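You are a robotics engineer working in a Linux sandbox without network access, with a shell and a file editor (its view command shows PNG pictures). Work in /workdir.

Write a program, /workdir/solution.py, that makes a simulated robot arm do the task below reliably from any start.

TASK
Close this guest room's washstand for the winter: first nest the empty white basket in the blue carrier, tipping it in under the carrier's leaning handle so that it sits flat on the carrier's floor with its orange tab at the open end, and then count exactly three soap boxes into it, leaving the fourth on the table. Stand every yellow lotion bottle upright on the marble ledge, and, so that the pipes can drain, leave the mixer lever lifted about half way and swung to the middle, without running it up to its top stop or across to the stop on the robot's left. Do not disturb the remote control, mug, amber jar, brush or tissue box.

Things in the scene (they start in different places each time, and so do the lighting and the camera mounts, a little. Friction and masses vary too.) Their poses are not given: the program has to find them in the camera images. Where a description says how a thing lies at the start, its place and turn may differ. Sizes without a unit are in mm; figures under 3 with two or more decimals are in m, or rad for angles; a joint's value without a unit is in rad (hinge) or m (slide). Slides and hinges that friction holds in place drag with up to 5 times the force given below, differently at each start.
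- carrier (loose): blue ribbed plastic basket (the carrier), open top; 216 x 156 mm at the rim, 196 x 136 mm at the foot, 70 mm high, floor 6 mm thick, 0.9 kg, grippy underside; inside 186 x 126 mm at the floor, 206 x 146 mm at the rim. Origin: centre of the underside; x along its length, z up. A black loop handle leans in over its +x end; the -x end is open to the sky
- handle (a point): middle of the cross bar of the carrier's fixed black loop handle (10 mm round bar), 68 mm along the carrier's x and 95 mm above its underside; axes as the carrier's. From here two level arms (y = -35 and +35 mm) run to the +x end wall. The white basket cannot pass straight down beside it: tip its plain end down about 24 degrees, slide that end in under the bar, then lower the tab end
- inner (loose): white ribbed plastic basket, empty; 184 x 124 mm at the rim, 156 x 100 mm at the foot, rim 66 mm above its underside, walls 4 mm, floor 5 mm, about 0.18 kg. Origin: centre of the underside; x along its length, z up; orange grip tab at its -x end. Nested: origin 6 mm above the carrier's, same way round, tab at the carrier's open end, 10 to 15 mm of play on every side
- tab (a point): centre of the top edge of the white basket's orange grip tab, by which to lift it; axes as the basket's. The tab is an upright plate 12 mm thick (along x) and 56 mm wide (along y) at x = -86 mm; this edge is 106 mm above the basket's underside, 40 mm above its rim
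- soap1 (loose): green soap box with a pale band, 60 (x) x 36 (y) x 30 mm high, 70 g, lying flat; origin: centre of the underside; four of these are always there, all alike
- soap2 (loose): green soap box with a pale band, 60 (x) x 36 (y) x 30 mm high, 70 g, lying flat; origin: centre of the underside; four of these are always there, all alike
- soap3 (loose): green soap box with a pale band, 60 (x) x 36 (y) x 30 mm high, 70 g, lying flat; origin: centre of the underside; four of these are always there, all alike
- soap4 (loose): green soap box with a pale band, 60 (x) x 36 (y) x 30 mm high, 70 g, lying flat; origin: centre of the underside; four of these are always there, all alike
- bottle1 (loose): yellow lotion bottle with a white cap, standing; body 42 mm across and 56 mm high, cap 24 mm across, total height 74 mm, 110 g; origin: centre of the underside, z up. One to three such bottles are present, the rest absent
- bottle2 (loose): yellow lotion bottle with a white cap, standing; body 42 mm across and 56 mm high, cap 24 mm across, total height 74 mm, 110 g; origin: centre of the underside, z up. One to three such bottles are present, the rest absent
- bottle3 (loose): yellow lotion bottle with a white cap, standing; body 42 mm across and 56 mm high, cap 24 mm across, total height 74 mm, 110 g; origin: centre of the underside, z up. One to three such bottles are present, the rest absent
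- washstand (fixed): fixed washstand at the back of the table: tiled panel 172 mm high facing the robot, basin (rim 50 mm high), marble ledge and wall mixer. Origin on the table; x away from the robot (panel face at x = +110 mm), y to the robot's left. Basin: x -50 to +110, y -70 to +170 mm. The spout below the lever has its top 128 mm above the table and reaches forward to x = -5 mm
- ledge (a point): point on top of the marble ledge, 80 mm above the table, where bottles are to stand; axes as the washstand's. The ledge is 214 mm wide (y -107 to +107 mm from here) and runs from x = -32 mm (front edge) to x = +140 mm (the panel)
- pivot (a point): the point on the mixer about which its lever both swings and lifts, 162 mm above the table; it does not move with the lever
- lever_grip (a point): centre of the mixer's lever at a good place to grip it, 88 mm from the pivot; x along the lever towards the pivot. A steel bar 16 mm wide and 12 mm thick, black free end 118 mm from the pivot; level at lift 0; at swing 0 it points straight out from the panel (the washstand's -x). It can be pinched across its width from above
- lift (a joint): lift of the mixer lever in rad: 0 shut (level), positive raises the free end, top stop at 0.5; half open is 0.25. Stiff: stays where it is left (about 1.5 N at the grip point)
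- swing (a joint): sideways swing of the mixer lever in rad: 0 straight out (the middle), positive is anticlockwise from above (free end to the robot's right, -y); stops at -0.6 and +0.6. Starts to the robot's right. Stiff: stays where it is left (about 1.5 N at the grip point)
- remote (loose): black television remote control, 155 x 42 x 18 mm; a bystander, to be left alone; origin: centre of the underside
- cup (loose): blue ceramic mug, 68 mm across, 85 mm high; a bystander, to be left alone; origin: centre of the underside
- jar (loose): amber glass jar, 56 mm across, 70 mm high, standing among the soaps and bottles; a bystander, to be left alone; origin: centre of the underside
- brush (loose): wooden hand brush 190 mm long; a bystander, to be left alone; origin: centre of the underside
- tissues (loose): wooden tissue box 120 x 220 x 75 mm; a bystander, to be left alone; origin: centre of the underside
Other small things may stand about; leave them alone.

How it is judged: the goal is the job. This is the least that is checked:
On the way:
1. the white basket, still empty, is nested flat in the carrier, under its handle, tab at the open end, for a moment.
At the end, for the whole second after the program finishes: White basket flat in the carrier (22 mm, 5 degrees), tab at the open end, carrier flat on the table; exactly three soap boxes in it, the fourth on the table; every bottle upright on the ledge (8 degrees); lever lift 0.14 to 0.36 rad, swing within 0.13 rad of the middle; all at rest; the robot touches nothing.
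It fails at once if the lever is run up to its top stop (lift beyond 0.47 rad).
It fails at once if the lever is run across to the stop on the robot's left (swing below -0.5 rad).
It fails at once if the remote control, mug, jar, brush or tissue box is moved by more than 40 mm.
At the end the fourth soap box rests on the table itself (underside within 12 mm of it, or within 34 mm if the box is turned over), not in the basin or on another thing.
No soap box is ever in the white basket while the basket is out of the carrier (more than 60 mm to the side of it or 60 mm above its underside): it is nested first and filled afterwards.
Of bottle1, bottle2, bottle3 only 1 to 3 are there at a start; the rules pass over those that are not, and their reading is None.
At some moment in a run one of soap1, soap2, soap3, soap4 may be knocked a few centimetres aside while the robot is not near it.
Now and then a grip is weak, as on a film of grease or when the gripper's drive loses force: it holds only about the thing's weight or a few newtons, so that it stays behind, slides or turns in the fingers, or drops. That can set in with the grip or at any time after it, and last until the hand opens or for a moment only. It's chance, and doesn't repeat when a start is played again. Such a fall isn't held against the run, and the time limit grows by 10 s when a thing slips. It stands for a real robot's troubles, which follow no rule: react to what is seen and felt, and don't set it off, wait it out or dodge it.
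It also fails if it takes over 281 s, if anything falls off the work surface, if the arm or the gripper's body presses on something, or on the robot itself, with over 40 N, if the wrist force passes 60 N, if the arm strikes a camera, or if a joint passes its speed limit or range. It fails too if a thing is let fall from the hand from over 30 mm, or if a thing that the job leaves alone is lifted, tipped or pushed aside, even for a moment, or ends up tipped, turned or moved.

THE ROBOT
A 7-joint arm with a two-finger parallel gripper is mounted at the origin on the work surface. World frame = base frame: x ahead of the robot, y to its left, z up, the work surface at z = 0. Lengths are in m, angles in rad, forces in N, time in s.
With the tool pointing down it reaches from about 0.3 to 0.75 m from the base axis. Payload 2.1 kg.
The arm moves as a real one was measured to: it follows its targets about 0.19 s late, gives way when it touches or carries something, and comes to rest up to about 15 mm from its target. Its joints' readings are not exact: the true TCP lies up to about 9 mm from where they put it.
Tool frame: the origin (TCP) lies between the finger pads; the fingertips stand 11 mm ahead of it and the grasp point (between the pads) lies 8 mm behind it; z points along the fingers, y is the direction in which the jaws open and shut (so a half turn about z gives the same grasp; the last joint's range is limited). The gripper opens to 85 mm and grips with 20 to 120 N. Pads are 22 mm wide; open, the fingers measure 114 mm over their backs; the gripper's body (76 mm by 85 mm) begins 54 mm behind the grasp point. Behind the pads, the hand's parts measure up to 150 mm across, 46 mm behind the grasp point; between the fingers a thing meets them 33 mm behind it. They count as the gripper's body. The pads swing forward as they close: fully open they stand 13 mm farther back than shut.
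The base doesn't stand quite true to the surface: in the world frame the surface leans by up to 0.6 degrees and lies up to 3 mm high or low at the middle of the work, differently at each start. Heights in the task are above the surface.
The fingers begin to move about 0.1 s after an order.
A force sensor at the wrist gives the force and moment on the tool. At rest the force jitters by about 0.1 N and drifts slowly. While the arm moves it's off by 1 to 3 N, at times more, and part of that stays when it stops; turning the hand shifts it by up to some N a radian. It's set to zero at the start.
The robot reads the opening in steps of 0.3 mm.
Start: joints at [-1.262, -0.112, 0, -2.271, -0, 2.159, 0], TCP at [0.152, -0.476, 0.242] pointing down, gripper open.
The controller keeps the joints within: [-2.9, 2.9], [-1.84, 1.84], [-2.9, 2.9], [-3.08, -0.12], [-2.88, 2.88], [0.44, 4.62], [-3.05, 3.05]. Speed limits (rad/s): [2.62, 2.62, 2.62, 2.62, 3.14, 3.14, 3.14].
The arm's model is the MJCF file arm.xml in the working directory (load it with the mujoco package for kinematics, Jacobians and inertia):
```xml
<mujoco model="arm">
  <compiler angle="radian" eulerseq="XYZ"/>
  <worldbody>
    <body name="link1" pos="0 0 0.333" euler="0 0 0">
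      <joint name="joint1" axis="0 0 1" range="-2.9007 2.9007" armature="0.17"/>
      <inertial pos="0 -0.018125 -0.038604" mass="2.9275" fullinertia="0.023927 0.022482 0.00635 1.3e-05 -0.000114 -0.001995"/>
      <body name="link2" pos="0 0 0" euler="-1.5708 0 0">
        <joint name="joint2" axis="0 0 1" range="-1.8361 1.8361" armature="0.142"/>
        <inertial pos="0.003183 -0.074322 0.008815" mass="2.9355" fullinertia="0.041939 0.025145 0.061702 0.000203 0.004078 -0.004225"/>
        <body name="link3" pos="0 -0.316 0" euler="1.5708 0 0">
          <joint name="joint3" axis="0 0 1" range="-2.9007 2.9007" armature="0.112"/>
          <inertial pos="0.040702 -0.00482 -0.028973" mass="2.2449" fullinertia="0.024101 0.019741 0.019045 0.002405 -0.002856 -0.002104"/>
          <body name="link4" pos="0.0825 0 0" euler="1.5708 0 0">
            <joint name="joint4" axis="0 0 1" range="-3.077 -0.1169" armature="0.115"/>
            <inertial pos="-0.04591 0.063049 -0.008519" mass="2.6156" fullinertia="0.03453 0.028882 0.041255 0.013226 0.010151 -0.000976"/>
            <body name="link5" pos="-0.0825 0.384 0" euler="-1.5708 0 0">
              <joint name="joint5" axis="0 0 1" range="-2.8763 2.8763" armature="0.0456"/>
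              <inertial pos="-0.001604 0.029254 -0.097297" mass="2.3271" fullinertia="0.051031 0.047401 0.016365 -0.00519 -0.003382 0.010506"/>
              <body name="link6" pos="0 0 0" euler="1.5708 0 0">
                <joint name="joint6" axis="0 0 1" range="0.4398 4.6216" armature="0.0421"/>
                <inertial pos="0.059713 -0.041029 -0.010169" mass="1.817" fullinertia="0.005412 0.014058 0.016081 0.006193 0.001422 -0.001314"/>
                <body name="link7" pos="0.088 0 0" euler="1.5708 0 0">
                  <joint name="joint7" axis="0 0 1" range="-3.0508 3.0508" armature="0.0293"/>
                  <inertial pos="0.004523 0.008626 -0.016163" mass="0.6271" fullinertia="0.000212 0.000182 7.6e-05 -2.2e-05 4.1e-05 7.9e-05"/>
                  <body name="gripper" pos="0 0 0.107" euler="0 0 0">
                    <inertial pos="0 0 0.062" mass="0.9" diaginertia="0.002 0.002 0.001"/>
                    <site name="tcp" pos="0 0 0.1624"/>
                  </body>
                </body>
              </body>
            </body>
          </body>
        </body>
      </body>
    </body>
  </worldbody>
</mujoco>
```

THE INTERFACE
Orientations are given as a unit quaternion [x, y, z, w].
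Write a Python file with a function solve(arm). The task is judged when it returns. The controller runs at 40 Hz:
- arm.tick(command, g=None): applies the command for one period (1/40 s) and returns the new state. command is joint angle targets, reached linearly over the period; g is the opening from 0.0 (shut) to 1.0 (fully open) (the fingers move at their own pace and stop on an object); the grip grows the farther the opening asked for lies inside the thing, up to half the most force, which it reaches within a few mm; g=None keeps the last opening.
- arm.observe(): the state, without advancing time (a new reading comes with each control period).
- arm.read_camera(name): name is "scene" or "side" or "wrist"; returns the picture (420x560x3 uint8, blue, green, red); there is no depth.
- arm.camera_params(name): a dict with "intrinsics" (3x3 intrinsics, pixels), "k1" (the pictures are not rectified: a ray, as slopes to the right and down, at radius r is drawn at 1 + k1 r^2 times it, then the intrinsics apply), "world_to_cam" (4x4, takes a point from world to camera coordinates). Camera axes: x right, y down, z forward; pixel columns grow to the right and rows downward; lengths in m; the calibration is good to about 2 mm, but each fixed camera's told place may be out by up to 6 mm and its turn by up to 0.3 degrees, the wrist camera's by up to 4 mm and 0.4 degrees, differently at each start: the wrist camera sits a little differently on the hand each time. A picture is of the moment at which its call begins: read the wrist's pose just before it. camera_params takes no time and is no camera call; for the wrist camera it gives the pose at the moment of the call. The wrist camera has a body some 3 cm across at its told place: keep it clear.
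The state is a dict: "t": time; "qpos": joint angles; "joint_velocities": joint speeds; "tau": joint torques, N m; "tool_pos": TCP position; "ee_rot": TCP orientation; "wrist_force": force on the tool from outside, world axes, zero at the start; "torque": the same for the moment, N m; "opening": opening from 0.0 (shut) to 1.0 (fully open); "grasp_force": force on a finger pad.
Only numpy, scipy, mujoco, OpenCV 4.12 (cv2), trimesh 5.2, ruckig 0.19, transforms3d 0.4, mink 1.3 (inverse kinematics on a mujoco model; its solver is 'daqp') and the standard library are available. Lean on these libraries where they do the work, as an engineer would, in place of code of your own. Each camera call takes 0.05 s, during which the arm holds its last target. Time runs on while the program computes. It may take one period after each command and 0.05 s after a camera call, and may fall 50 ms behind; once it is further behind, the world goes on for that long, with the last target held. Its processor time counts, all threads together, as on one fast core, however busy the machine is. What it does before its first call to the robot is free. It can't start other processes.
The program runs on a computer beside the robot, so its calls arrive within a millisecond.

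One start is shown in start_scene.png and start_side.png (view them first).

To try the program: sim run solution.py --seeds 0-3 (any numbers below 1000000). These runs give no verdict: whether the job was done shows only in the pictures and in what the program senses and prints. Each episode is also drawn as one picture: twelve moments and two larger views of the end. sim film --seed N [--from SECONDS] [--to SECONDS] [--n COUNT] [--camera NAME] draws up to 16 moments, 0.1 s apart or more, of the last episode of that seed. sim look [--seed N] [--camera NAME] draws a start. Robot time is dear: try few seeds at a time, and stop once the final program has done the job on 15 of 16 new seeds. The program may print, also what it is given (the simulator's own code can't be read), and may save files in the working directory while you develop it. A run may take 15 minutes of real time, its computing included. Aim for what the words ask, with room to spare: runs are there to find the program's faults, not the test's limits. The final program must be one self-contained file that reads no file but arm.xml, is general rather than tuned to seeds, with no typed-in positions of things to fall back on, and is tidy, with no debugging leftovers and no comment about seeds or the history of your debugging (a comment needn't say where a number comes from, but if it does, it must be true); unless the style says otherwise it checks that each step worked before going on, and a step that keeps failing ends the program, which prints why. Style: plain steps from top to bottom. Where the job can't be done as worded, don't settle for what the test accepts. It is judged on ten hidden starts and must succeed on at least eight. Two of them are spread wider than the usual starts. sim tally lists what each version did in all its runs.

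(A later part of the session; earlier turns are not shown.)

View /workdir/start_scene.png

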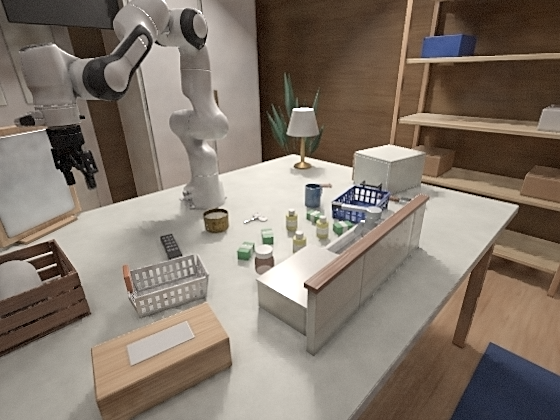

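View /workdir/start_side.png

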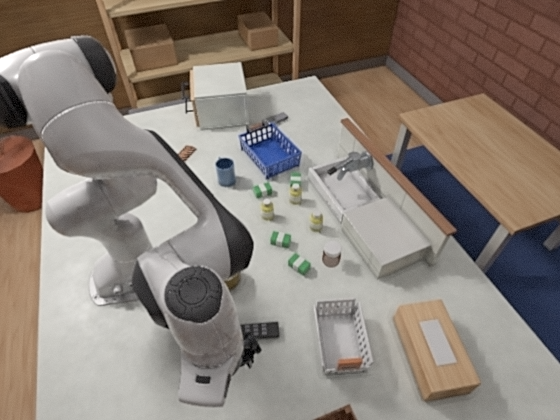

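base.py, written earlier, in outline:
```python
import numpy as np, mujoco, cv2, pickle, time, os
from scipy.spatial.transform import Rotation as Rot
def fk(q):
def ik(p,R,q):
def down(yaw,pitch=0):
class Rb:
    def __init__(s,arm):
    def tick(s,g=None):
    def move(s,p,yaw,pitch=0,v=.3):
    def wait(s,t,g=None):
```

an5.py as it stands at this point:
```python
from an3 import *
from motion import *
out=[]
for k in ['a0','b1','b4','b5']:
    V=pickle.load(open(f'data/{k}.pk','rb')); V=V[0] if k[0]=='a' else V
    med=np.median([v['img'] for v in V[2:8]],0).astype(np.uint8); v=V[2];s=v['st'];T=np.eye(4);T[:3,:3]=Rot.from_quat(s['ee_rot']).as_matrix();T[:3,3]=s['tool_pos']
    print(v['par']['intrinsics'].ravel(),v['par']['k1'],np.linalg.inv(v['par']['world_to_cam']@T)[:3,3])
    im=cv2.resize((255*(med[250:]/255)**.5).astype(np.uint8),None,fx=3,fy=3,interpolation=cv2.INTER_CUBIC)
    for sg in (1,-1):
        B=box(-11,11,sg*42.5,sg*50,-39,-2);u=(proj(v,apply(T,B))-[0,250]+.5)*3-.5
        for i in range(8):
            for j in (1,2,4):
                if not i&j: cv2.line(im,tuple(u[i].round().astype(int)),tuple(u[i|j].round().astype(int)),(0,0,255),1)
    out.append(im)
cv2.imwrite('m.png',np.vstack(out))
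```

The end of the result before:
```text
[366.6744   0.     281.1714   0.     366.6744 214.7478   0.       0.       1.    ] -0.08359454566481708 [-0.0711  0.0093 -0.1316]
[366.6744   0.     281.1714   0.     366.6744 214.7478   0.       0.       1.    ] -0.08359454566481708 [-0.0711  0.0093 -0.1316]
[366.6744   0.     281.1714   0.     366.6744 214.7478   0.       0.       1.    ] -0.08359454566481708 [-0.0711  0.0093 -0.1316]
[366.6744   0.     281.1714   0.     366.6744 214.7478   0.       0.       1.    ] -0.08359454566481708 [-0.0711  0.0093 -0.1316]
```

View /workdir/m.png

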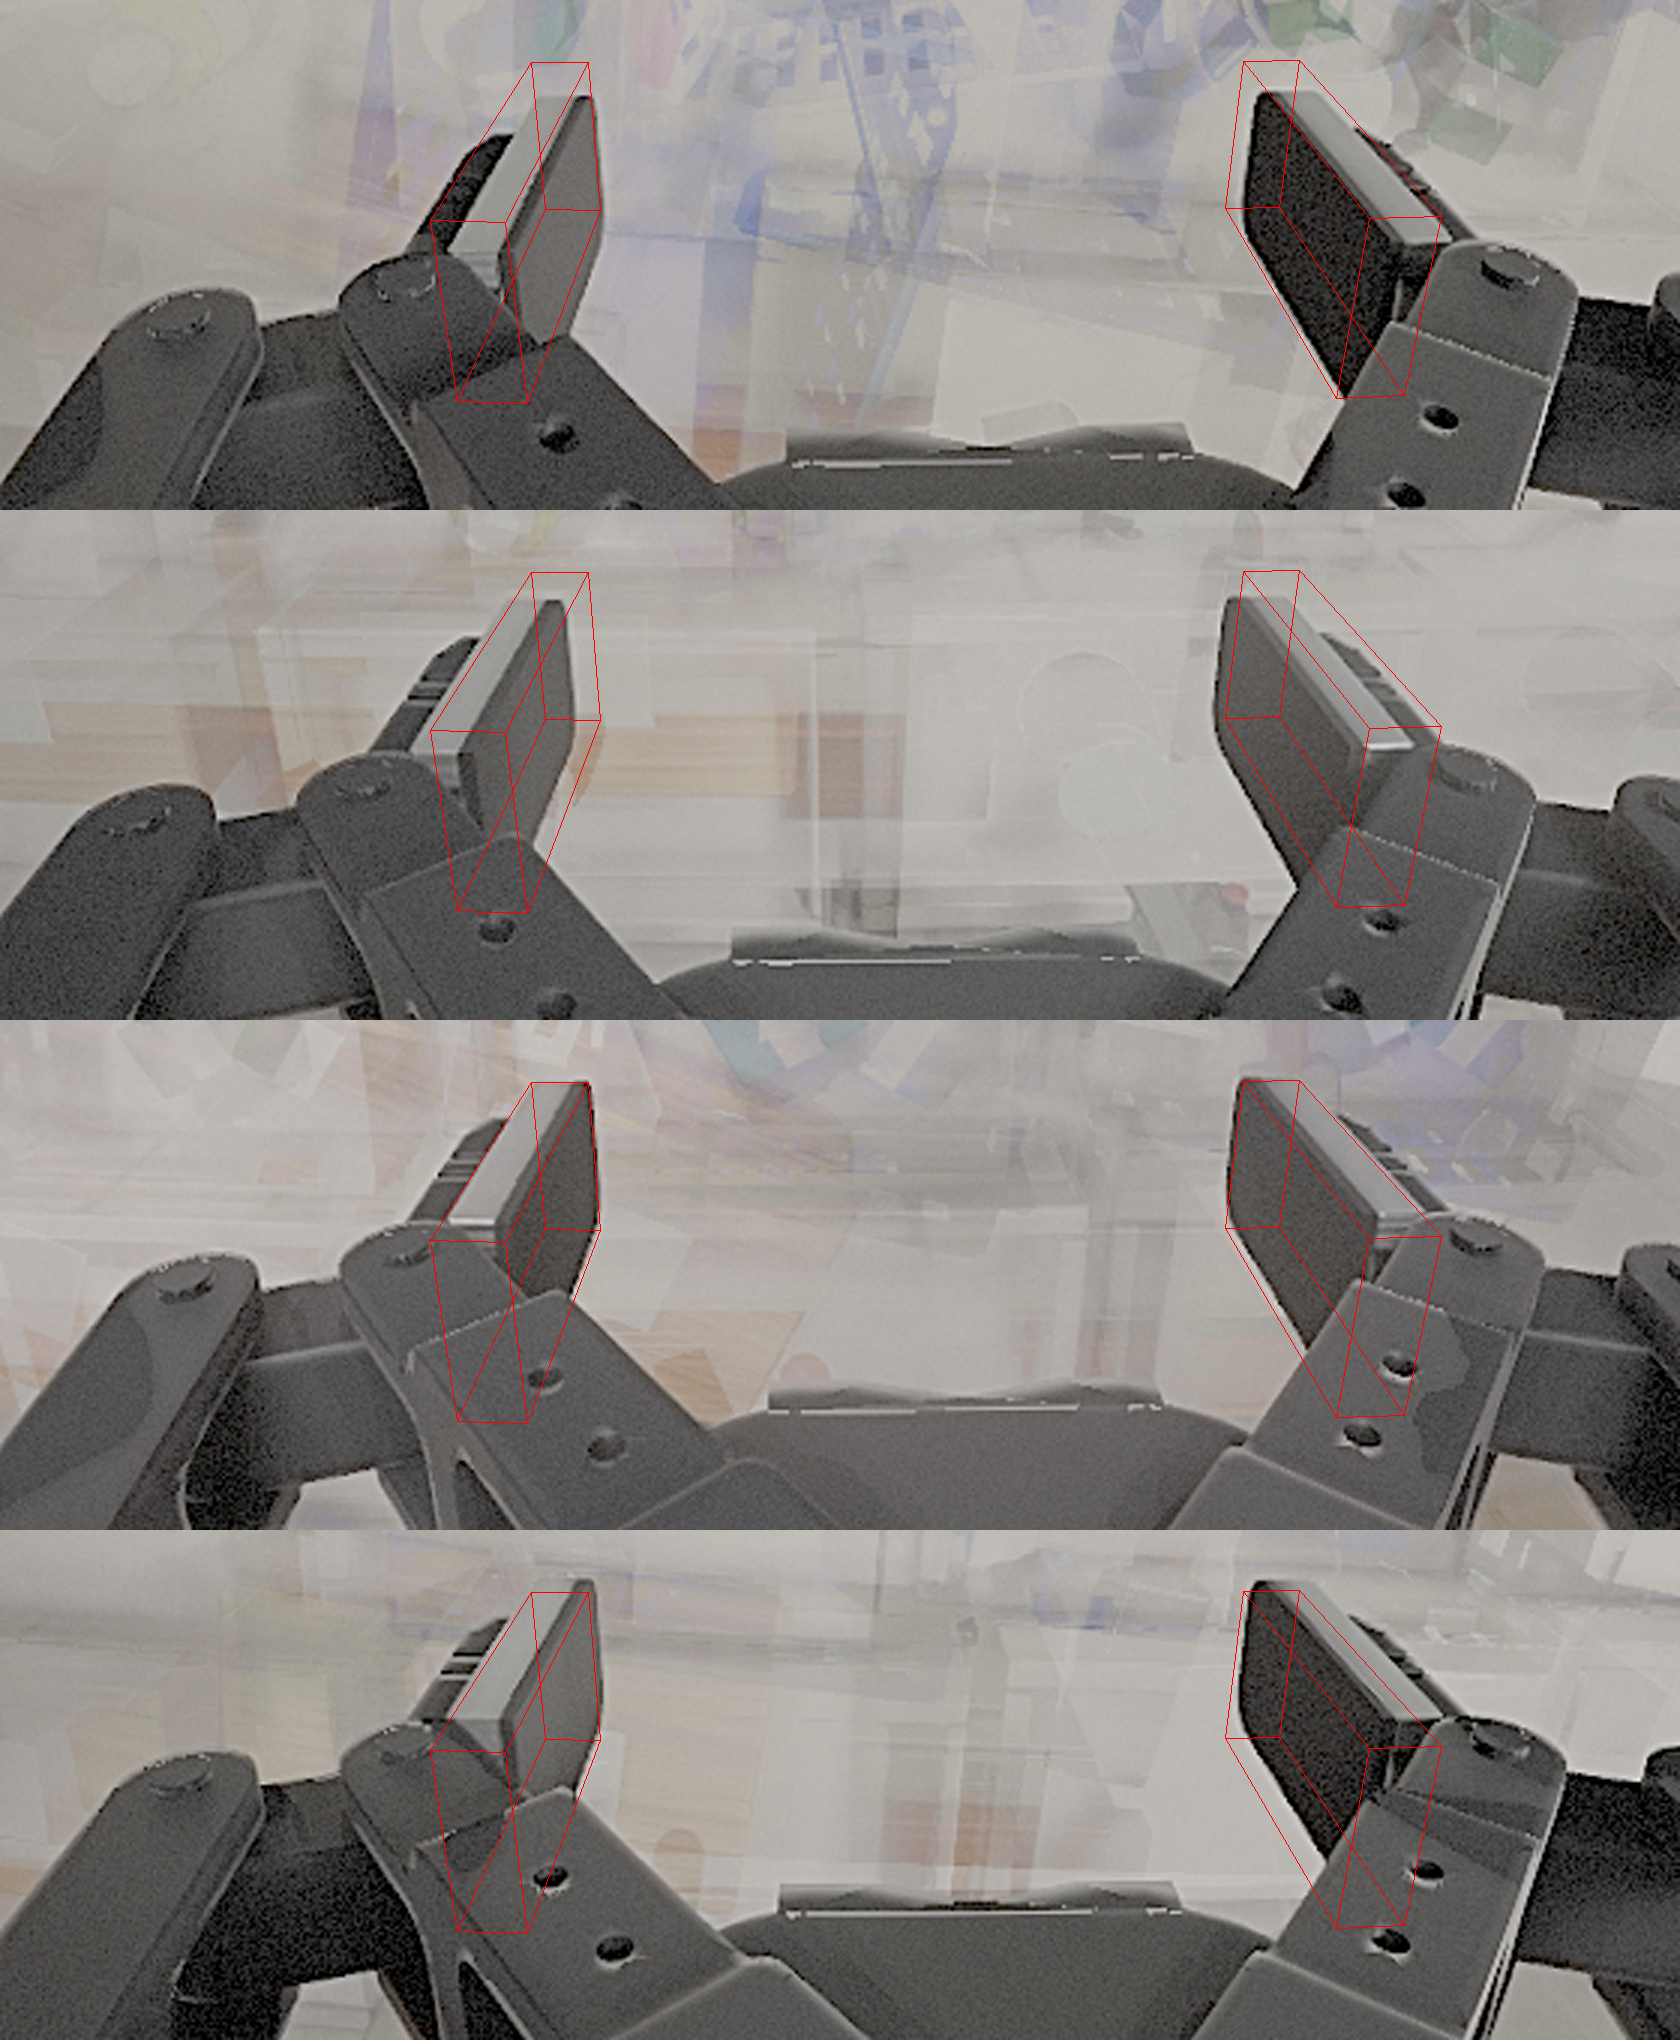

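```bash
cd /workdir; cat > an6.py <<'E'
from base import *
# hue/saturation census of the coloured pixels
for k in '124567':
    V=pickle.load(open(f'data/b{k}.pk','rb'))
    im=np.vstack([v['img'][:330] for v in V[2:8]]); h=cv2.cvtColor(cv2.GaussianBlur(im,(0,0),.8),cv2.COLOR_BGR2HSV).reshape(-1,3); h=h[h[:,2]>45]
    H=np.histogram2d(h[:,1],h[:,0],[128,180],[[0,256],[0,180]])[0]
    o=cv2.applyColorMap(np.clip(np.log1p(H)*36,0,255).astype(np.uint8),cv2.COLORMAP_TURBO);o=cv2.resize(o,None,fx=5,fy=4,interpolation=0)
    for x in range(0,180,10): cv2.putText(o,str(x),(x*5,505),0,.4,(255,255,255)); cv2.line(o,(x*5,470),(x*5,495),(255,255,255))
    for y in range(0,256,20): cv2.putText(o,str(y),(700,y*2),0,.4,(255,255,255))
    globals().setdefault('O',[]).append(o)
cv2.imwrite('m.png',np.vstack([np.hstack(O[i:i+2]) for i in (0,2,4)]))
E
python an6.py
```

View /workdir/m.png

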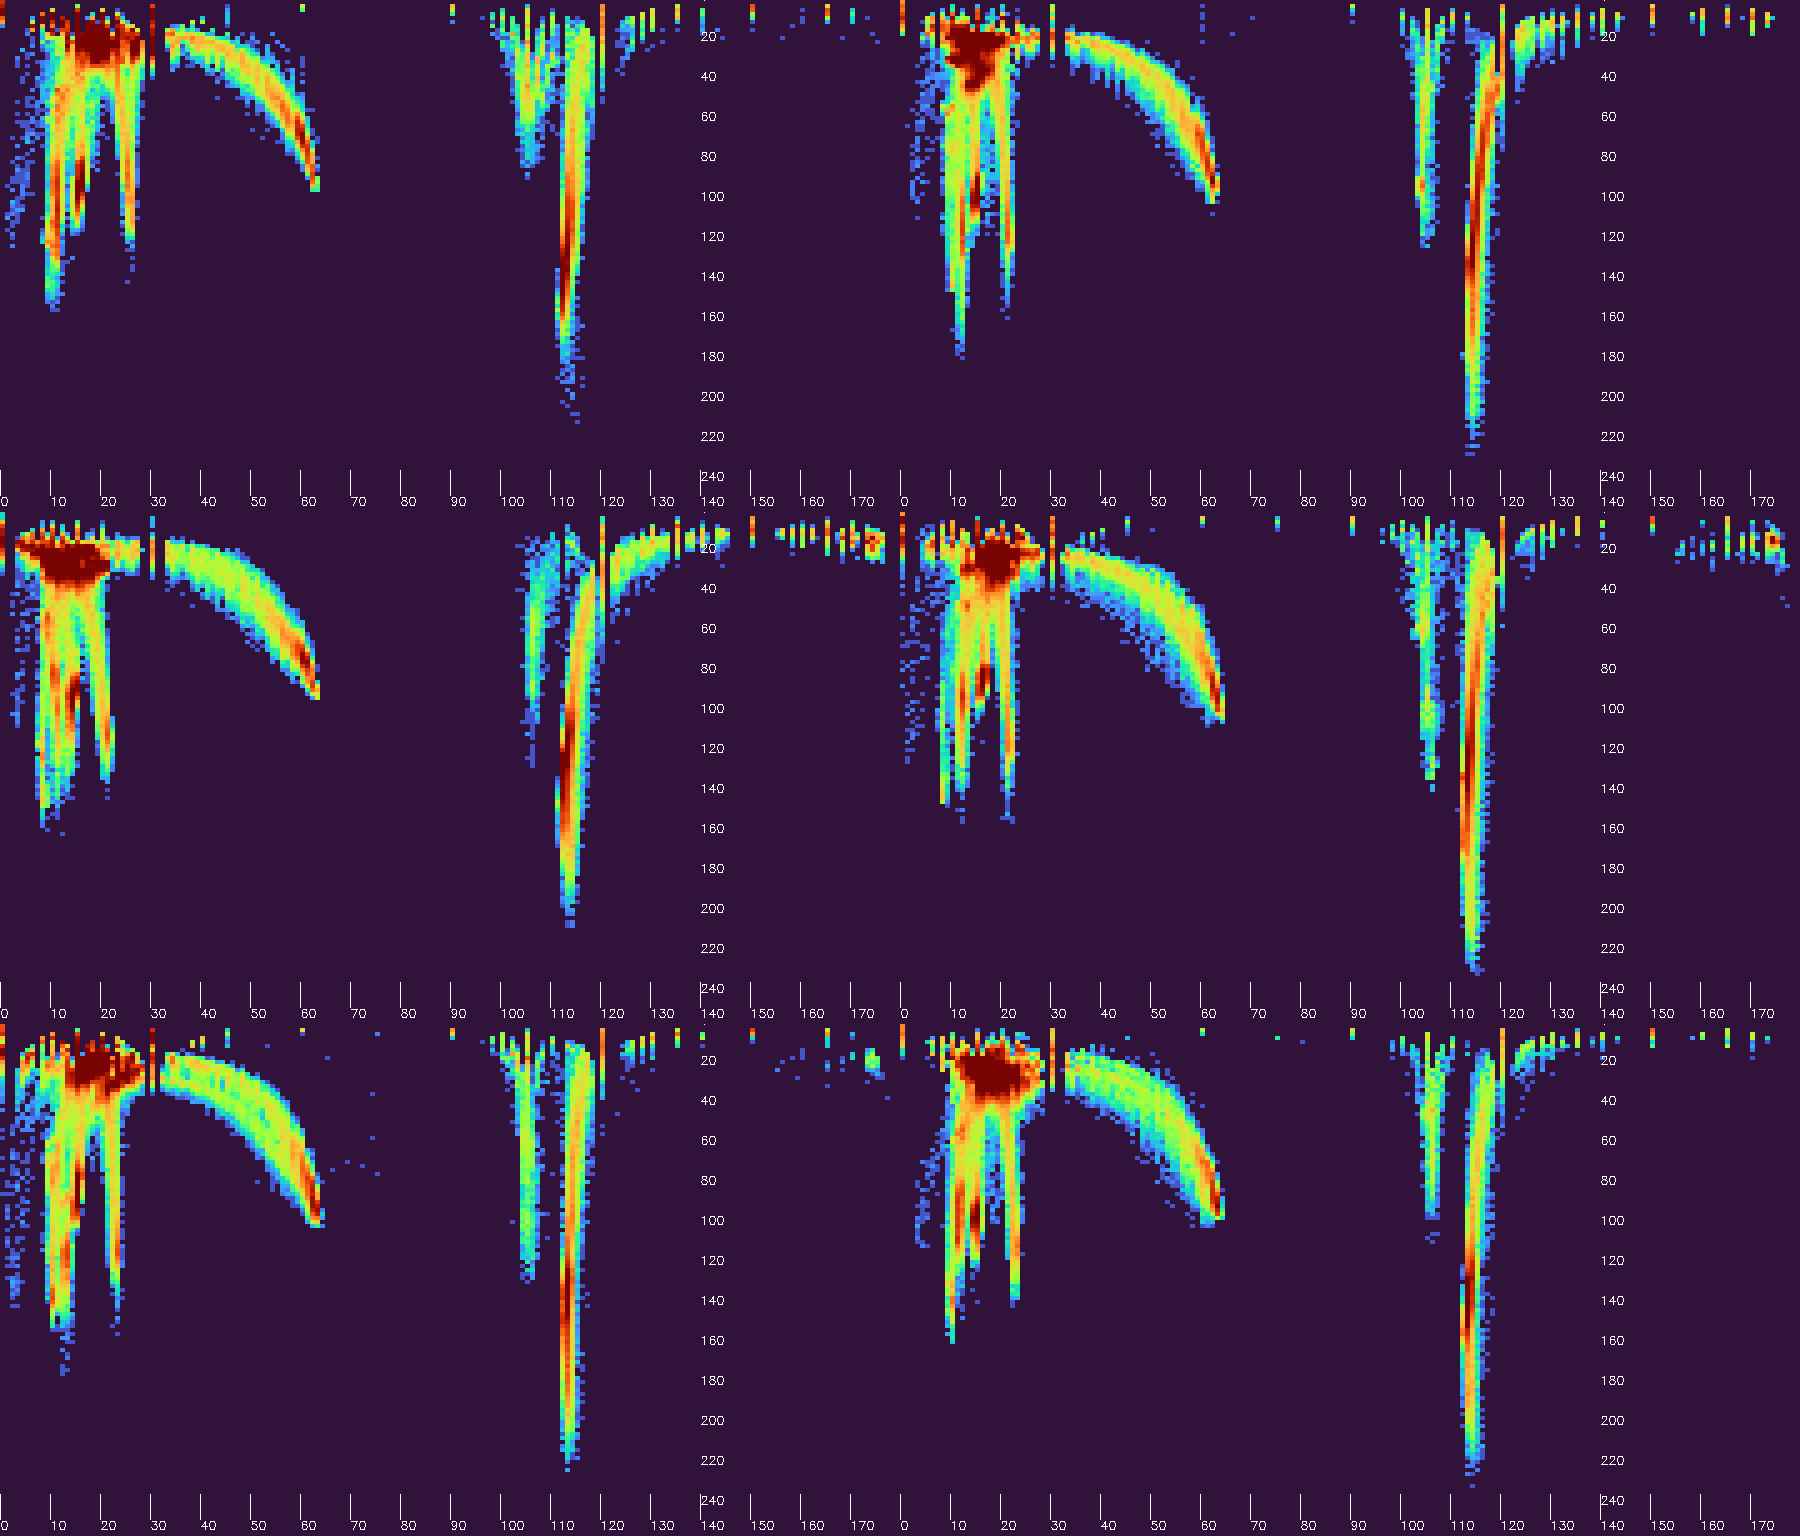

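```bash
cd /workdir; cat > vision.py <<'E'


# ---------------------------------------------------------------- pictures

# OpenCV hue range, least saturation, least brightness.
COLOURS = {"green": (42, 80, 45, 25), "yellow": (18, 33, 70, 45), "orange": (5, 13, 90, 50),
           "blue": (110, 124, 65, 20), "mug": (98, 109, 45, 20), "brown": (3, 15, 48, 25)}
# Pixels that the open fingers may cover, wherever the camera sits on its mount.
FINGER_PIXELS = np.array([[0, 318], [100, 308], [160, 258], [212, 258], [212, 345], [240, 360], [395, 360],
                          [396, 258], [452, 258], [510, 305], [560, 312], [560, 420], [0, 420]])
# The plan of the table: rows run along x, columns along y.
CELL = 2 * MM
PLAN_X, PLAN_Y = np.arange(0.2, 0.9, CELL), np.arange(-0.7, 0.7, CELL)
PLAN = np.stack(np.meshgrid(PLAN_X, PLAN_Y, indexing="ij"), -1).astype(np.float32)


class View:
    """One wrist picture and the camera pose it was taken from."""

    def __init__(self, image, params, hand):
        self.image, self.hand = image, hand
        self.K, self.k1 = np.array(params["intrinsics"]), float(params["k1"])
        self.told = np.array(params["world_to_cam"])
        self.to_camera = self.told
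        self.hsv = cv2.cvtColor(cv2.GaussianBlur(image, (0, 0), 0.7), cv2.COLOR_BGR2HSV)
        self.clear = np.zeros(image.shape[:2], np.float32)
        self.clear[2:-2, 2:-2] = 1
        cv2.fillPoly(self.clear, [FINGER_PIXELS], 0)
        self.cache = {}

    def shift_camera(self, shift):
        """Correct the told camera place by a shift in the hand's axes."""
        self.to_camera = self.told @ pose(*(-self.hand[:3, :3] @ shift))
        return self

    def project(self, points):
        c = apply(self.to_camera.astype(points.dtype), points)
        depth = np.maximum(c[..., 2], 0.01)
        x, y = c[..., 0] / depth, c[..., 1] / depth
        scale = 1 + self.k1 * np.minimum(x * x + y * y, 1.5)
        return np.stack([x * scale * self.K[0, 0] + self.K[0, 2], y * scale * self.K[1, 1] + self.K[1, 2]], -1)

    def mask(self, colour):
        if colour not in self.cache:
            if colour == "dark":
                found = self.hsv[..., 2] < 0.5 * np.median(self.hsv[:260:4, ::4, 2])
                found &= self.hsv[..., 1] < 70
            else:
                low, high, saturation, value = COLOURS[colour]
                found = cv2.inRange(self.hsv, (low, saturation, value), (high, 255, 255)) > 0
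            self.cache[colour] = found.astype(np.float32)
        return self.cache[colour]

    def gradient(self, blur):
        """Gradient (right, down) of the logarithm of the brightness."""
        if blur not in self.cache:
            grey = cv2.cvtColor(self.image, cv2.COLOR_BGR2GRAY).astype(np.float32)
            grey = np.log(cv2.GaussianBlur(grey, (0, 0), blur) + 25)
            self.cache[blur] = np.dstack([cv2.Sobel(grey, -1, 1, 0), cv2.Sobel(grey, -1, 0, 1)]) * (blur / 3)
        return self.cache[blur]

    def plan_pixels(self, z):
        """Where each cell of the plan, at height z, lies in the picture."""
        key = ("plan", z)
        if key not in self.cache:
            coarse = PLAN[2::5, 2::5]
            pixels = self.project(np.dstack([coarse, np.full(coarse.shape[:2], z, np.float32)]))
            self.cache[key] = cv2.resize(pixels.astype(np.float32), PLAN.shape[1::-1])
        return self.cache[key]


def sample(layer, pixels):
    return cv2.remap(layer, pixels.astype(np.float32, copy=False), None, cv2.INTER_LINEAR)


def share(views, colour, points):
    """The share of the visible points that show the colour."""
    hits = seen = 0
    for view in views:
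        pixels = view.project(points)[None]
        clear = sample(view.clear, pixels)
        hits, seen = hits + (sample(view.mask(colour), pixels) * clear).sum(), seen + clear.sum()
    return hits / max(seen, 1)


def plan_view(views, colour, z):
    """For each cell of the plan, the share of the views that show the colour at height z."""
    hits = sum(sample(v.mask(colour) * v.clear, v.plan_pixels(z)) for v in views)
    return hits / np.maximum(sum(sample(v.clear, v.plan_pixels(z)) for v in views), 1)


def match(plan, template, yaws, least, spacing, most):
    """Best places (x, y, yaw) of a template, a function of x and y in mm, in a plan."""
    rows, columns = np.nonzero(plan > 0.5)
    if not len(rows):
        return []
    r0, c0 = max(rows.min() - 30, 0), max(columns.min() - 30, 0)
    plan = plan[r0:rows.max() + 30, c0:columns.max() + 30]
    x, y = np.mgrid[-24:25, -24:25] * (CELL / MM)
    scores = []
    for yaw in yaws:
        wanted, unwanted = template(x * np.cos(yaw) + y * np.sin(yaw), y * np.cos(yaw) - x * np.sin(yaw))
        kernel = wanted / wanted.sum() - 0.7 * unwanted / unwanted.sum()
        scores.append(cv2.filter2D(plan, -1, kernel.astype(np.float32)))
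    scores = np.array(scores)
    best, found = scores.max(0), []
    while len(found) < most and best.max() > least:
        r, c = np.unravel_index(best.argmax(), best.shape)
        found.append((PLAN_X[r + r0], PLAN_Y[c + c0], yaws[scores[:, r, c].argmax()]))
        cv2.circle(best, (int(c), int(r)), int(spacing / CELL), 0, -1)
    return found


def edge_score(views, edges, blur):
    """How well 3-D line segments lie on brightness edges in the views."""
    points = edges[:, :1] + np.linspace(0.04, 0.96, 14)[:, None] * (edges[:, 1:] - edges[:, :1])
    total = 0
    for view in views:
        pixels = view.project(points)
        along = pixels[:, -1] - pixels[:, 0]
        normal = along[:, ::-1] * [1, -1] / (np.linalg.norm(along, axis=1, keepdims=True) + 1e-9)
        across = (sample(view.gradient(blur), pixels) * normal[:, None]).sum(-1) * sample(view.clear, pixels)
        total += np.sqrt(np.abs(np.clip(across, -0.4, 0.4).mean(1)) + 1e-3).mean()
    return total / len(views)


def climb(score, steps, blurs=(2.5, 1.0)):
    """The parameters near zero that maximise score(parameters, blur), from coarse to fine."""
    steps = np.array(steps)
    u = np.zeros(len(steps))
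    for blur in blurs:
        simplex = np.vstack([u, u + np.eye(len(u)) * blur / 2])
        u = minimize(lambda u: -score(u * steps, blur), u, method="Nelder-Mead",
                     options={"initial_simplex": simplex, "xatol": 0.05, "fatol": 1.0, "maxfev": 200}).x
    return u * steps


def fit_edges(views, edges, T, blurs=(2.5, 1.0)):
    """Refine the place and yaw of a model made of line segments."""
    def score(p, blur):
        return edge_score(views, apply(T @ pose(*p), edges), blur) - 0.002 * (p[2] / (5 * MM)) ** 2
    return T @ pose(*climb(score, [3 * MM, 3 * MM, 3 * MM, 0.02], blurs))


DIRECTIONS = ring(1000, 0, 32)[:, :2].T


def fit_outline(views, colour, corners, T, reach=7 * MM, z_spread=4 * MM):
    """Refine the place and yaw of a convex thing from its coloured outline. Returns the pose and misfit in mm."""
    for margin in (reach, 4 * MM):
        seen = []
        for view in views:
            world = apply(T, corners)
            scale = view.K[0, 0] / apply(view.to_camera, world)[:, 2].mean()
            hull = cv2.convexHull(view.project(world).round().astype(np.int32))
            near = np.zeros(view.clear.shape, np.uint8)
            cv2.fillConvexPoly(near, hull, 1)
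            if (near * view.clear).sum() < 0.7 * cv2.contourArea(hull):
                continue
            cv2.polylines(near, [hull], True, 1, max(int(2 * margin * scale), 1))
            blob = cv2.morphologyEx(near * (view.mask(colour) > 0), cv2.MORPH_OPEN, np.ones((2, 2), np.uint8))
            if blob.sum() < 0.15 * cv2.contourArea(hull):
                continue
            outline = cv2.convexHull(cv2.findNonZero(blob))[:, 0] - 0.5
            expected = hull[(hull[:, 0] @ DIRECTIONS).argmax(0), 0]
            usable = sample(view.clear, expected[None] + 3 * DIRECTIONS.T)[0] > 0.99
            seen.append((view, usable, (outline @ DIRECTIONS).max(0) + 0.3, scale))
        if not seen:
            return T, np.inf

        def misfit(p):
            world = apply(T @ pose(*p[:3] * MM, p[3] / 30), corners)
            return np.concatenate([((v.project(world) @ DIRECTIONS).max(0) - extent)[usable] / (scale * MM)
                                   for v, usable, extent, scale in seen])

        def residuals(p):
            return np.r_[misfit(p) + p[4], p[2] * MM / z_spread, 0.02 * p[3], 2 * p[4]]

        p = least_squares(residuals, np.zeros(5), loss="soft_l1", f_scale=0.7, diff_step=None, max_nfev=15).x
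        error = np.abs(misfit(p)).mean()
        T = T @ pose(*p[:3] * MM, p[3] / 30)
    return T, error


def calibrate_camera(views):
    """The camera's true place on the hand less its told place, from where the open finger pads appear."""
    image = np.median([v.image for v in views], 0).astype(np.uint8)
    first = views[0]
    view = View(image, {"intrinsics": first.K, "k1": first.k1, "world_to_cam": first.told}, first.hand)
    u = np.linspace(0, 1, 10)[:, None]
    borders = []
    for side in (1, -1):
        for a, b, outward in (([-9, 42.5, 2], [9, 42.5, 2], [0, 0, -1]), ([11, 42.5, 5], [11, 42.5, 18], [1, 0, 0]),
                              ([-11, 42.8, 2], [-11, 43.8, 2], [-1, 0, 0])):
            line = (a + u * np.subtract(b, a)) * [1, side, 1]
            borders.append([line, line + outward])
    borders = MM * np.array(borders)
    pixels = view.project(apply(view.hand, borders))
    along = pixels[:, 0, -1] - pixels[:, 0, 0]
    normal = along[:, ::-1] * [1, -1] / np.linalg.norm(along, axis=1, keepdims=True)
    normal *= np.sign((normal * (pixels[:, 1] - pixels[:, 0]).mean(1)).sum(1, keepdims=True))

    def score(shift, blur):
        pixels = view.project(apply(view.hand, borders[:, 0] - shift))
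        return np.tanh(2 * (sample(view.gradient(blur), pixels) * normal[:, None]).sum(-1)).mean()

    shift = climb(score, [1 * MM] * 3, (8.0, 4.0, 2.0, 1.0))
    if np.abs(shift).max() > 8 * MM or score(shift, 1.0) < 0.4:
        raise Failure("the finger pads were not found in the wrist pictures")
    return shift


# ---------------------------------------------------------------- the things, in their own frames

SOAP = box(-30, 30, -18, 18, 0, 30)
BOTTLE = np.vstack([ring(21, 0), ring(21, 56)])
TAB = box(-92, -80, -28, 28, 66, 106)
BASKET_EDGES = np.vstack([rectangle(-92, 92, -62, 62, 66), rectangle(-88, 88, -58, 58, 66)])
CARRIER = np.vstack([box(-108, 108, -78, 78, 70, 70), box(-98, 98, -68, 68, 0, 0)])
CARRIER_EDGES = rectangle(-108, 108, -78, 78, 70)
HANDLE_BAR = MM * np.linspace([68, -30, 95], [68, 30, 95], 13)
# The ledge's and the pivot's places on the washstand were measured in wrist pictures.
LEDGE = pose(-30 * MM, -195 * MM, 80 * MM)
PIVOT = pose(50 * MM, 50 * MM, 162 * MM)
STAND_EDGES = np.vstack([rectangle(-62, 110, -302, -88, 80), rectangle(-50, 110, -70, 170, 50)[[0, 1, 3]],
                         rectangle(-38, 98, -58, 158, 50)])


def find_soaps(views):
    """Poses of the soap boxes that lie flat at table height."""
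    def template(x, y):
        ends = (np.abs(x) > 11) & (np.abs(x) < 29) & (np.abs(y) < 17)
        return ends, (np.abs(x) < 7) & (np.abs(y) < 17)
    places = match(plan_view(views, "green", 0.03), template, np.arange(18) * np.pi / 18, 0.55, 40 * MM, 6)
    fits = [fit_outline(views, "green", SOAP, pose(x, y, 0, yaw)) for x, y, yaw in places]
    return [T for T, error in fits if error < 3]


def find_bottles(views, z=0.0):
    """Poses of the bottles that stand at height z."""
    def template(x, y):
        r = np.hypot(x, y)
        return (r > 13) & (r < 20), (r > 25) & (r < 34)
    places = match(plan_view(views, "yellow", z + 0.055), template, [0.0], 0.35, 40 * MM, 6)
    fits = [fit_outline(views, "yellow", BOTTLE, pose(x, y, z)) for x, y, _ in places]
    return [T for T, error in fits if error < 3]


def find_basket(views, z=0.0):
    """Pose of the white basket: the orange tab that has a rim beside it."""
    def template(x, y):
        return (np.abs(x) < 6) & (np.abs(y) < 27), ((np.abs(x) > 24) | (np.abs(y) > 36)) & (np.hypot(x, y) < 48)
    best = (0, None)
    for x, y, yaw in match(plan_view(views, "orange", z + 0.1), template, np.arange(24) * np.pi / 24, 0.5, 50 * MM, 4):
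        T, error = fit_outline(views, "orange", TAB, pose(x, y, z, yaw) @ pose(86 * MM))
        if error < 3:
            for turn in np.r_[-0.06:0.07:0.03, np.pi - 0.06:np.pi + 0.07:0.03]:
                guess = T @ pose(-86 * MM, yaw=turn) @ pose(86 * MM)
                best = max(best, (edge_score(views, apply(guess, BASKET_EDGES), 1.0), guess), key=lambda b: b[0])
    if best[1] is None:
        raise Failure("the white basket's tab was not found")
    return fit_outline(views, "orange", TAB, best[1])[0]


def find_carrier(views):
    """Pose of the carrier, with +x at the handle's end."""
    blue = cv2.morphologyEx((plan_view(views, "blue", 0.06) > 0.4).astype(np.uint8), cv2.MORPH_CLOSE, np.ones((9, 9)))
    blobs = cv2.findContours(blue, cv2.RETR_EXTERNAL, cv2.CHAIN_APPROX_SIMPLE)[0]
    fitting = [r for r in map(cv2.minAreaRect, blobs) if 0.17 < max(r[1]) * CELL < 0.27 and 0.12 < min(r[1]) * CELL < 0.21]
    if not fitting:
        raise Failure("the blue carrier was not found")
    (column, row), (width, height), angle = min(fitting, key=lambda r: r[0][1])
    yaw = np.pi / 2 * (width > height) - np.radians(angle)
    T, error = fit_outline(views, "blue", CARRIER, pose(PLAN_X[0] + row * CELL, PLAN_Y[0] + column * CELL, 0, yaw), 20 * MM)
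    if error > 5:
        raise Failure("the blue thing seen does not have the carrier's outline")
    return max((T, T @ pose(yaw=np.pi)), key=lambda T: share(views, "dark", apply(T, HANDLE_BAR)))


def find_stand(views):
    """Pose of the washstand, by a search for the edges of its ledge and basin."""
    slopes = {}
    for z in (0.05, 0.08):
        total = seen = 0
        for view in views:
            pixels = view.plan_pixels(z)
            grey = np.log(sample(cv2.cvtColor(view.image, cv2.COLOR_BGR2GRAY), pixels).astype(np.float32) + 25)
            clear = cv2.erode(sample(view.clear, pixels), np.ones((5, 5)))[..., None]
            grey = cv2.GaussianBlur(grey, (0, 0), 1)
            total = total + np.dstack([cv2.Sobel(grey, -1, 0, 1), cv2.Sobel(grey, -1, 1, 0)]) * clear
            seen = seen + clear
        slopes[z] = np.clip(total / np.maximum(seen, 1), -0.6, 0.6)
    centre = np.array(PLAN.shape[1::-1]) / 2
    best = (0, None)
    for yaw in np.arange(-0.6, 0.61, 0.025):
        turn = cv2.getRotationMatrix2D(tuple(centre), -np.degrees(yaw), 1)
        turned = {z: cv2.warpAffine(s, turn, PLAN.shape[1::-1]) for z, s in slopes.items()}
        normals = np.float32([[np.cos(yaw), np.sin(yaw)], [-np.sin(yaw), np.cos(yaw)]])
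        lines, score = {}, 0
        for a, b in STAND_EDGES:
            z, along_y = round(a[2], 3), a[0] == b[0]
            if (z, along_y) not in lines:
                across = cv2.transform(turned[z], normals[:1] if along_y else normals[1:])
                lines[z, along_y] = cv2.sqrt(np.abs(cv2.blur(across, (95, 1) if along_y else (1, 65))))
            score = score + np.roll(lines[z, along_y], -np.rint((a + b)[:2] / 2 / CELL).astype(int), (0, 1))
        if score.max() > best[0]:
            row, column = np.unravel_index(score.argmax(), score.shape)
            column, row = cv2.invertAffineTransform(turn) @ [column, row, 1]
            best = (score.max(), pose(PLAN_X[0] + row * CELL, PLAN_Y[0] + column * CELL, 0, yaw))
    return fit_edges(views, STAND_EDGES, best[1], (1.5, 1.0))


def find_jar(views):
    """Pose of the jar: a round lid above brown glass. None if it is not in sight."""
    brown = np.max([cv2.blur(sample(v.mask("brown") * v.clear, v.plan_pixels(0.03)), (25, 25)) for v in views], 0)
    x, y = np.mgrid[-18:19, -18:19] * (CELL / MM)
    r = np.hypot(x, y)
    rim = (np.exp(-(r - 27) ** 2 / 2) / np.maximum(r, 1)).astype(np.float32)
    total = seen = 0
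    for view in views:
        pixels = view.plan_pixels(0.07)
        blue = cv2.GaussianBlur(np.log(sample(view.image[..., 0], pixels).astype(np.float32) + 25), (0, 0), 1)
        clear = cv2.erode(sample(view.clear, pixels), np.ones((5, 5)))
        inward = sum(cv2.filter2D(np.clip(-cv2.Sobel(blue, -1, *order), -0.6, 0.6) * clear, -1, rim * np.float32(axis))
                     for order, axis in (((0, 1), x), ((1, 0), y)))
        total, seen = total + inward, seen + cv2.filter2D(clear, -1, rim * np.float32(r))
    score = total / np.maximum(seen, (rim * r).sum()) * (brown > 0.1) * (cv2.blur(plan_view(views, "brown", 0.07), (15, 15)) < 0.1)
    row, column = np.unravel_index(score.argmax(), score.shape)
    return pose(PLAN_X[row], PLAN_Y[column]) if score.max() > 0.2 else None
E
cat > tv.py <<'E'
import pickle,sys,time
exec(open('motion.py').read()+open('vision.py').read())
np.set_printoptions(precision=1,suppress=True,linewidth=200)
def mk(v):
    s=v['st'];T=np.eye(4);T[:3,:3]=Rotation.from_quat(s['ee_rot']).as_matrix();T[:3,3]=s['tool_pos'];return View(v['img'],v['par'],T@FLIP)
def f(T): return np.r_[T[:3,3]*1e3,np.degrees(yaw_of(T))]
def dr(im,v,P,c,hull=True):
    u=v.project(P)
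    if hull: cv2.polylines(im,[cv2.convexHull((u*16).astype(np.int32))],True,c,1,cv2.LINE_AA,4)
    else: cv2.polylines(im,list((u*16).astype(np.int32)),False,c,1,cv2.LINE_AA,4)
if __name__=='__main__':
  rows=[]
  _fo=fit_outline
  def fit_outline(*a,**k):
    r=_fo(*a,**k);print('   ',a[1],f(r[0]),round(r[1],2));return r
  for k in sys.argv[1:]:
    V=pickle.load(open(f'data/{k}.pk','rb')); V=V[0] if k[0]=='a' else V
    W=[mk(v) for v in V[2:8]];t=[time.process_time()]
    def tm(x): t.append(time.process_time());return x
    sh=tm(calibrate_camera(W));print(k,'shift',sh*1e3);[w.shift_camera(sh) for w in W]
    S=tm(find_soaps(W));B=tm(find_bottles(W));I=tm(find_basket(W));C=tm(find_carrier(W));St=tm(find_stand(W[3:]));J=tm(find_jar(W))
    print(len(S),len(B),f(I),f(C),f(St),edge_score(W[4:],apply(St,STAND_EDGES),1.0),J is not None and f(J),np.diff(t)*10)
    ims=[]
    for w in [W[i] for i in (0,2,3,5)]:
        im=w.image.copy()
        for T in S: dr(im,w,apply(T,SOAP),(0,0,255))
        for T in B: dr(im,w,apply(T,BOTTLE),(0,0,255))
        dr(im,w,apply(I,TAB),(255,0,0));dr(im,w,apply(I,BASKET_EDGES[:4]),(255,0,0),0);dr(im,w,apply(C,CARRIER_EDGES),(0,255,255),0);dr(im,w,apply(C,HANDLE_BAR),(0,255,255));dr(im,w,apply(St,STAND_EDGES),(0,255,0),0);dr(im,w,apply(St@PIVOT,ring(20,8)),(0,255,0))
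        if J is not None: dr(im,w,apply(J,ring(28,70)),(255,0,255))
        ims.append(im)
    rows.append(np.hstack(ims))
  cv2.imwrite('m.png',np.vstack(rows[:4]))
  if rows[4:]: cv2.imwrite('m2.png',np.vstack(rows[4:]))
E
python tv.py b1 b2 b4 b5 b6 b7 a0 a3
```

```text
b1 shift [-1.8  2.8 -3.4]
    green [551.1 208.8   0.7  74.9] 3.59
    green [492.6  34.7   0.  171.5] 3.67
    green [ 413.1 -116.6   -2.8  173.9] 3.32
    green [488.6 131.7  -5.1  -2. ] 3.34
    yellow [548.7 -38.3   4.3   4. ] 5.4
    yellow [ 522.8 -145.6   -1.7    2.7] 4.01
    orange [ 367.1 -363.3   -1.8   85. ] 2.6
    orange [ 904.7 -166.4    9.8    0.9] 3.04
    orange [877.8 -39.4  44.5   4.8] 1.12
    orange [888.3 132.4  35.8   0.8] 1.12
    orange [ 366.9 -363.5   -3.2   85. ] 2.51
    blue [483.  370.5  -9.3 -75.1] 0.76
0 0 [ 366.9 -363.5   -3.2   85. ] [483.  370.5  -9.3 104.9] [651.8 -80.1   1.5  -0.3] 0.28456831506165897 [ 332. -660.    0.    0.] [0.9 2.4 1.4 4.4 0.6 6.6 2.6]
b2 shift [-3.  -0.4 -2.9]
    green [ 402.6 -251.9   -3.2   95.6] 2.25
    green [542.9  23.   -2.4   9.8] 2.45
    green [428.4  65.5  -6.   21.3] 2.56
    green [551.9 -62.2  -4.9  16.4] 2.35
    yellow [468.6 179.7   7.3  36.3] 4.94
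    yellow [ 514.  -231.1   -3.9    3.3] 3.84
    orange [ 455.7 -426.4   -6.9   74.4] 2.3
    orange [740.1  87.5  59.3 176.6] inf
    orange [948.6 159.3  20.8  -1.3] inf
    orange [ 452.9 -625.6   15.     3. ] 1.03
    orange [ 456.1 -427.6  -11.4   74.4] 2.03
    blue [549.7 321.   -5.1  74.8] 2.29
4 0 [ 456.1 -427.6  -11.4   74.4] [549.7 321.   -5.1  74.8] [676.9  -0.2  -1.7  -4.7] 0.32137909124682285 [ 330. -670.    0.    0.] [0.8 1.9 0.8 3.9 0.5 6.4 2.9]
b4 shift [0.5 0.1 0.2]
    green [389.6 179.6  -0.2 145.4] 2.37
    green [ 567.9 -184.5    3.5  117.9] 2.84
    green [528.8  41.8   0.5 152.1] 3.07
    green [578.5 113.3  -1.5  54.6] 3.3
    yellow [ 354.4 -236.1   10.7    7.6] 5.13
    yellow [432.9  22.6  -3.    4.7] 3.35
    yellow [ 425.7 -103.1    0.3   -4. ] 3.09
    orange [904.5 202.3  76.1   2.4] inf
    orange [877.4 -49.8 106.1   0.4] inf
    orange [960.2  92.4  17.4   0.7] inf
    orange [ 953.7 -152.1   16.8    0.5] inf
Traceback (most recent call last):
  File "/workdir/tv.py", line 21, in <module>
    S=tm(find_soaps(W));B=tm(find_bottles(W));I=tm(find_basket(W));C=tm(find_carrier(W));St=tm(find_stand(W[3:]));J=tm(find_jar(W))
                                                   ~~~~~~~~~~~^^^
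  File "<string>", line 481, in find_basket
Failure: the white basket's tab was not found
```

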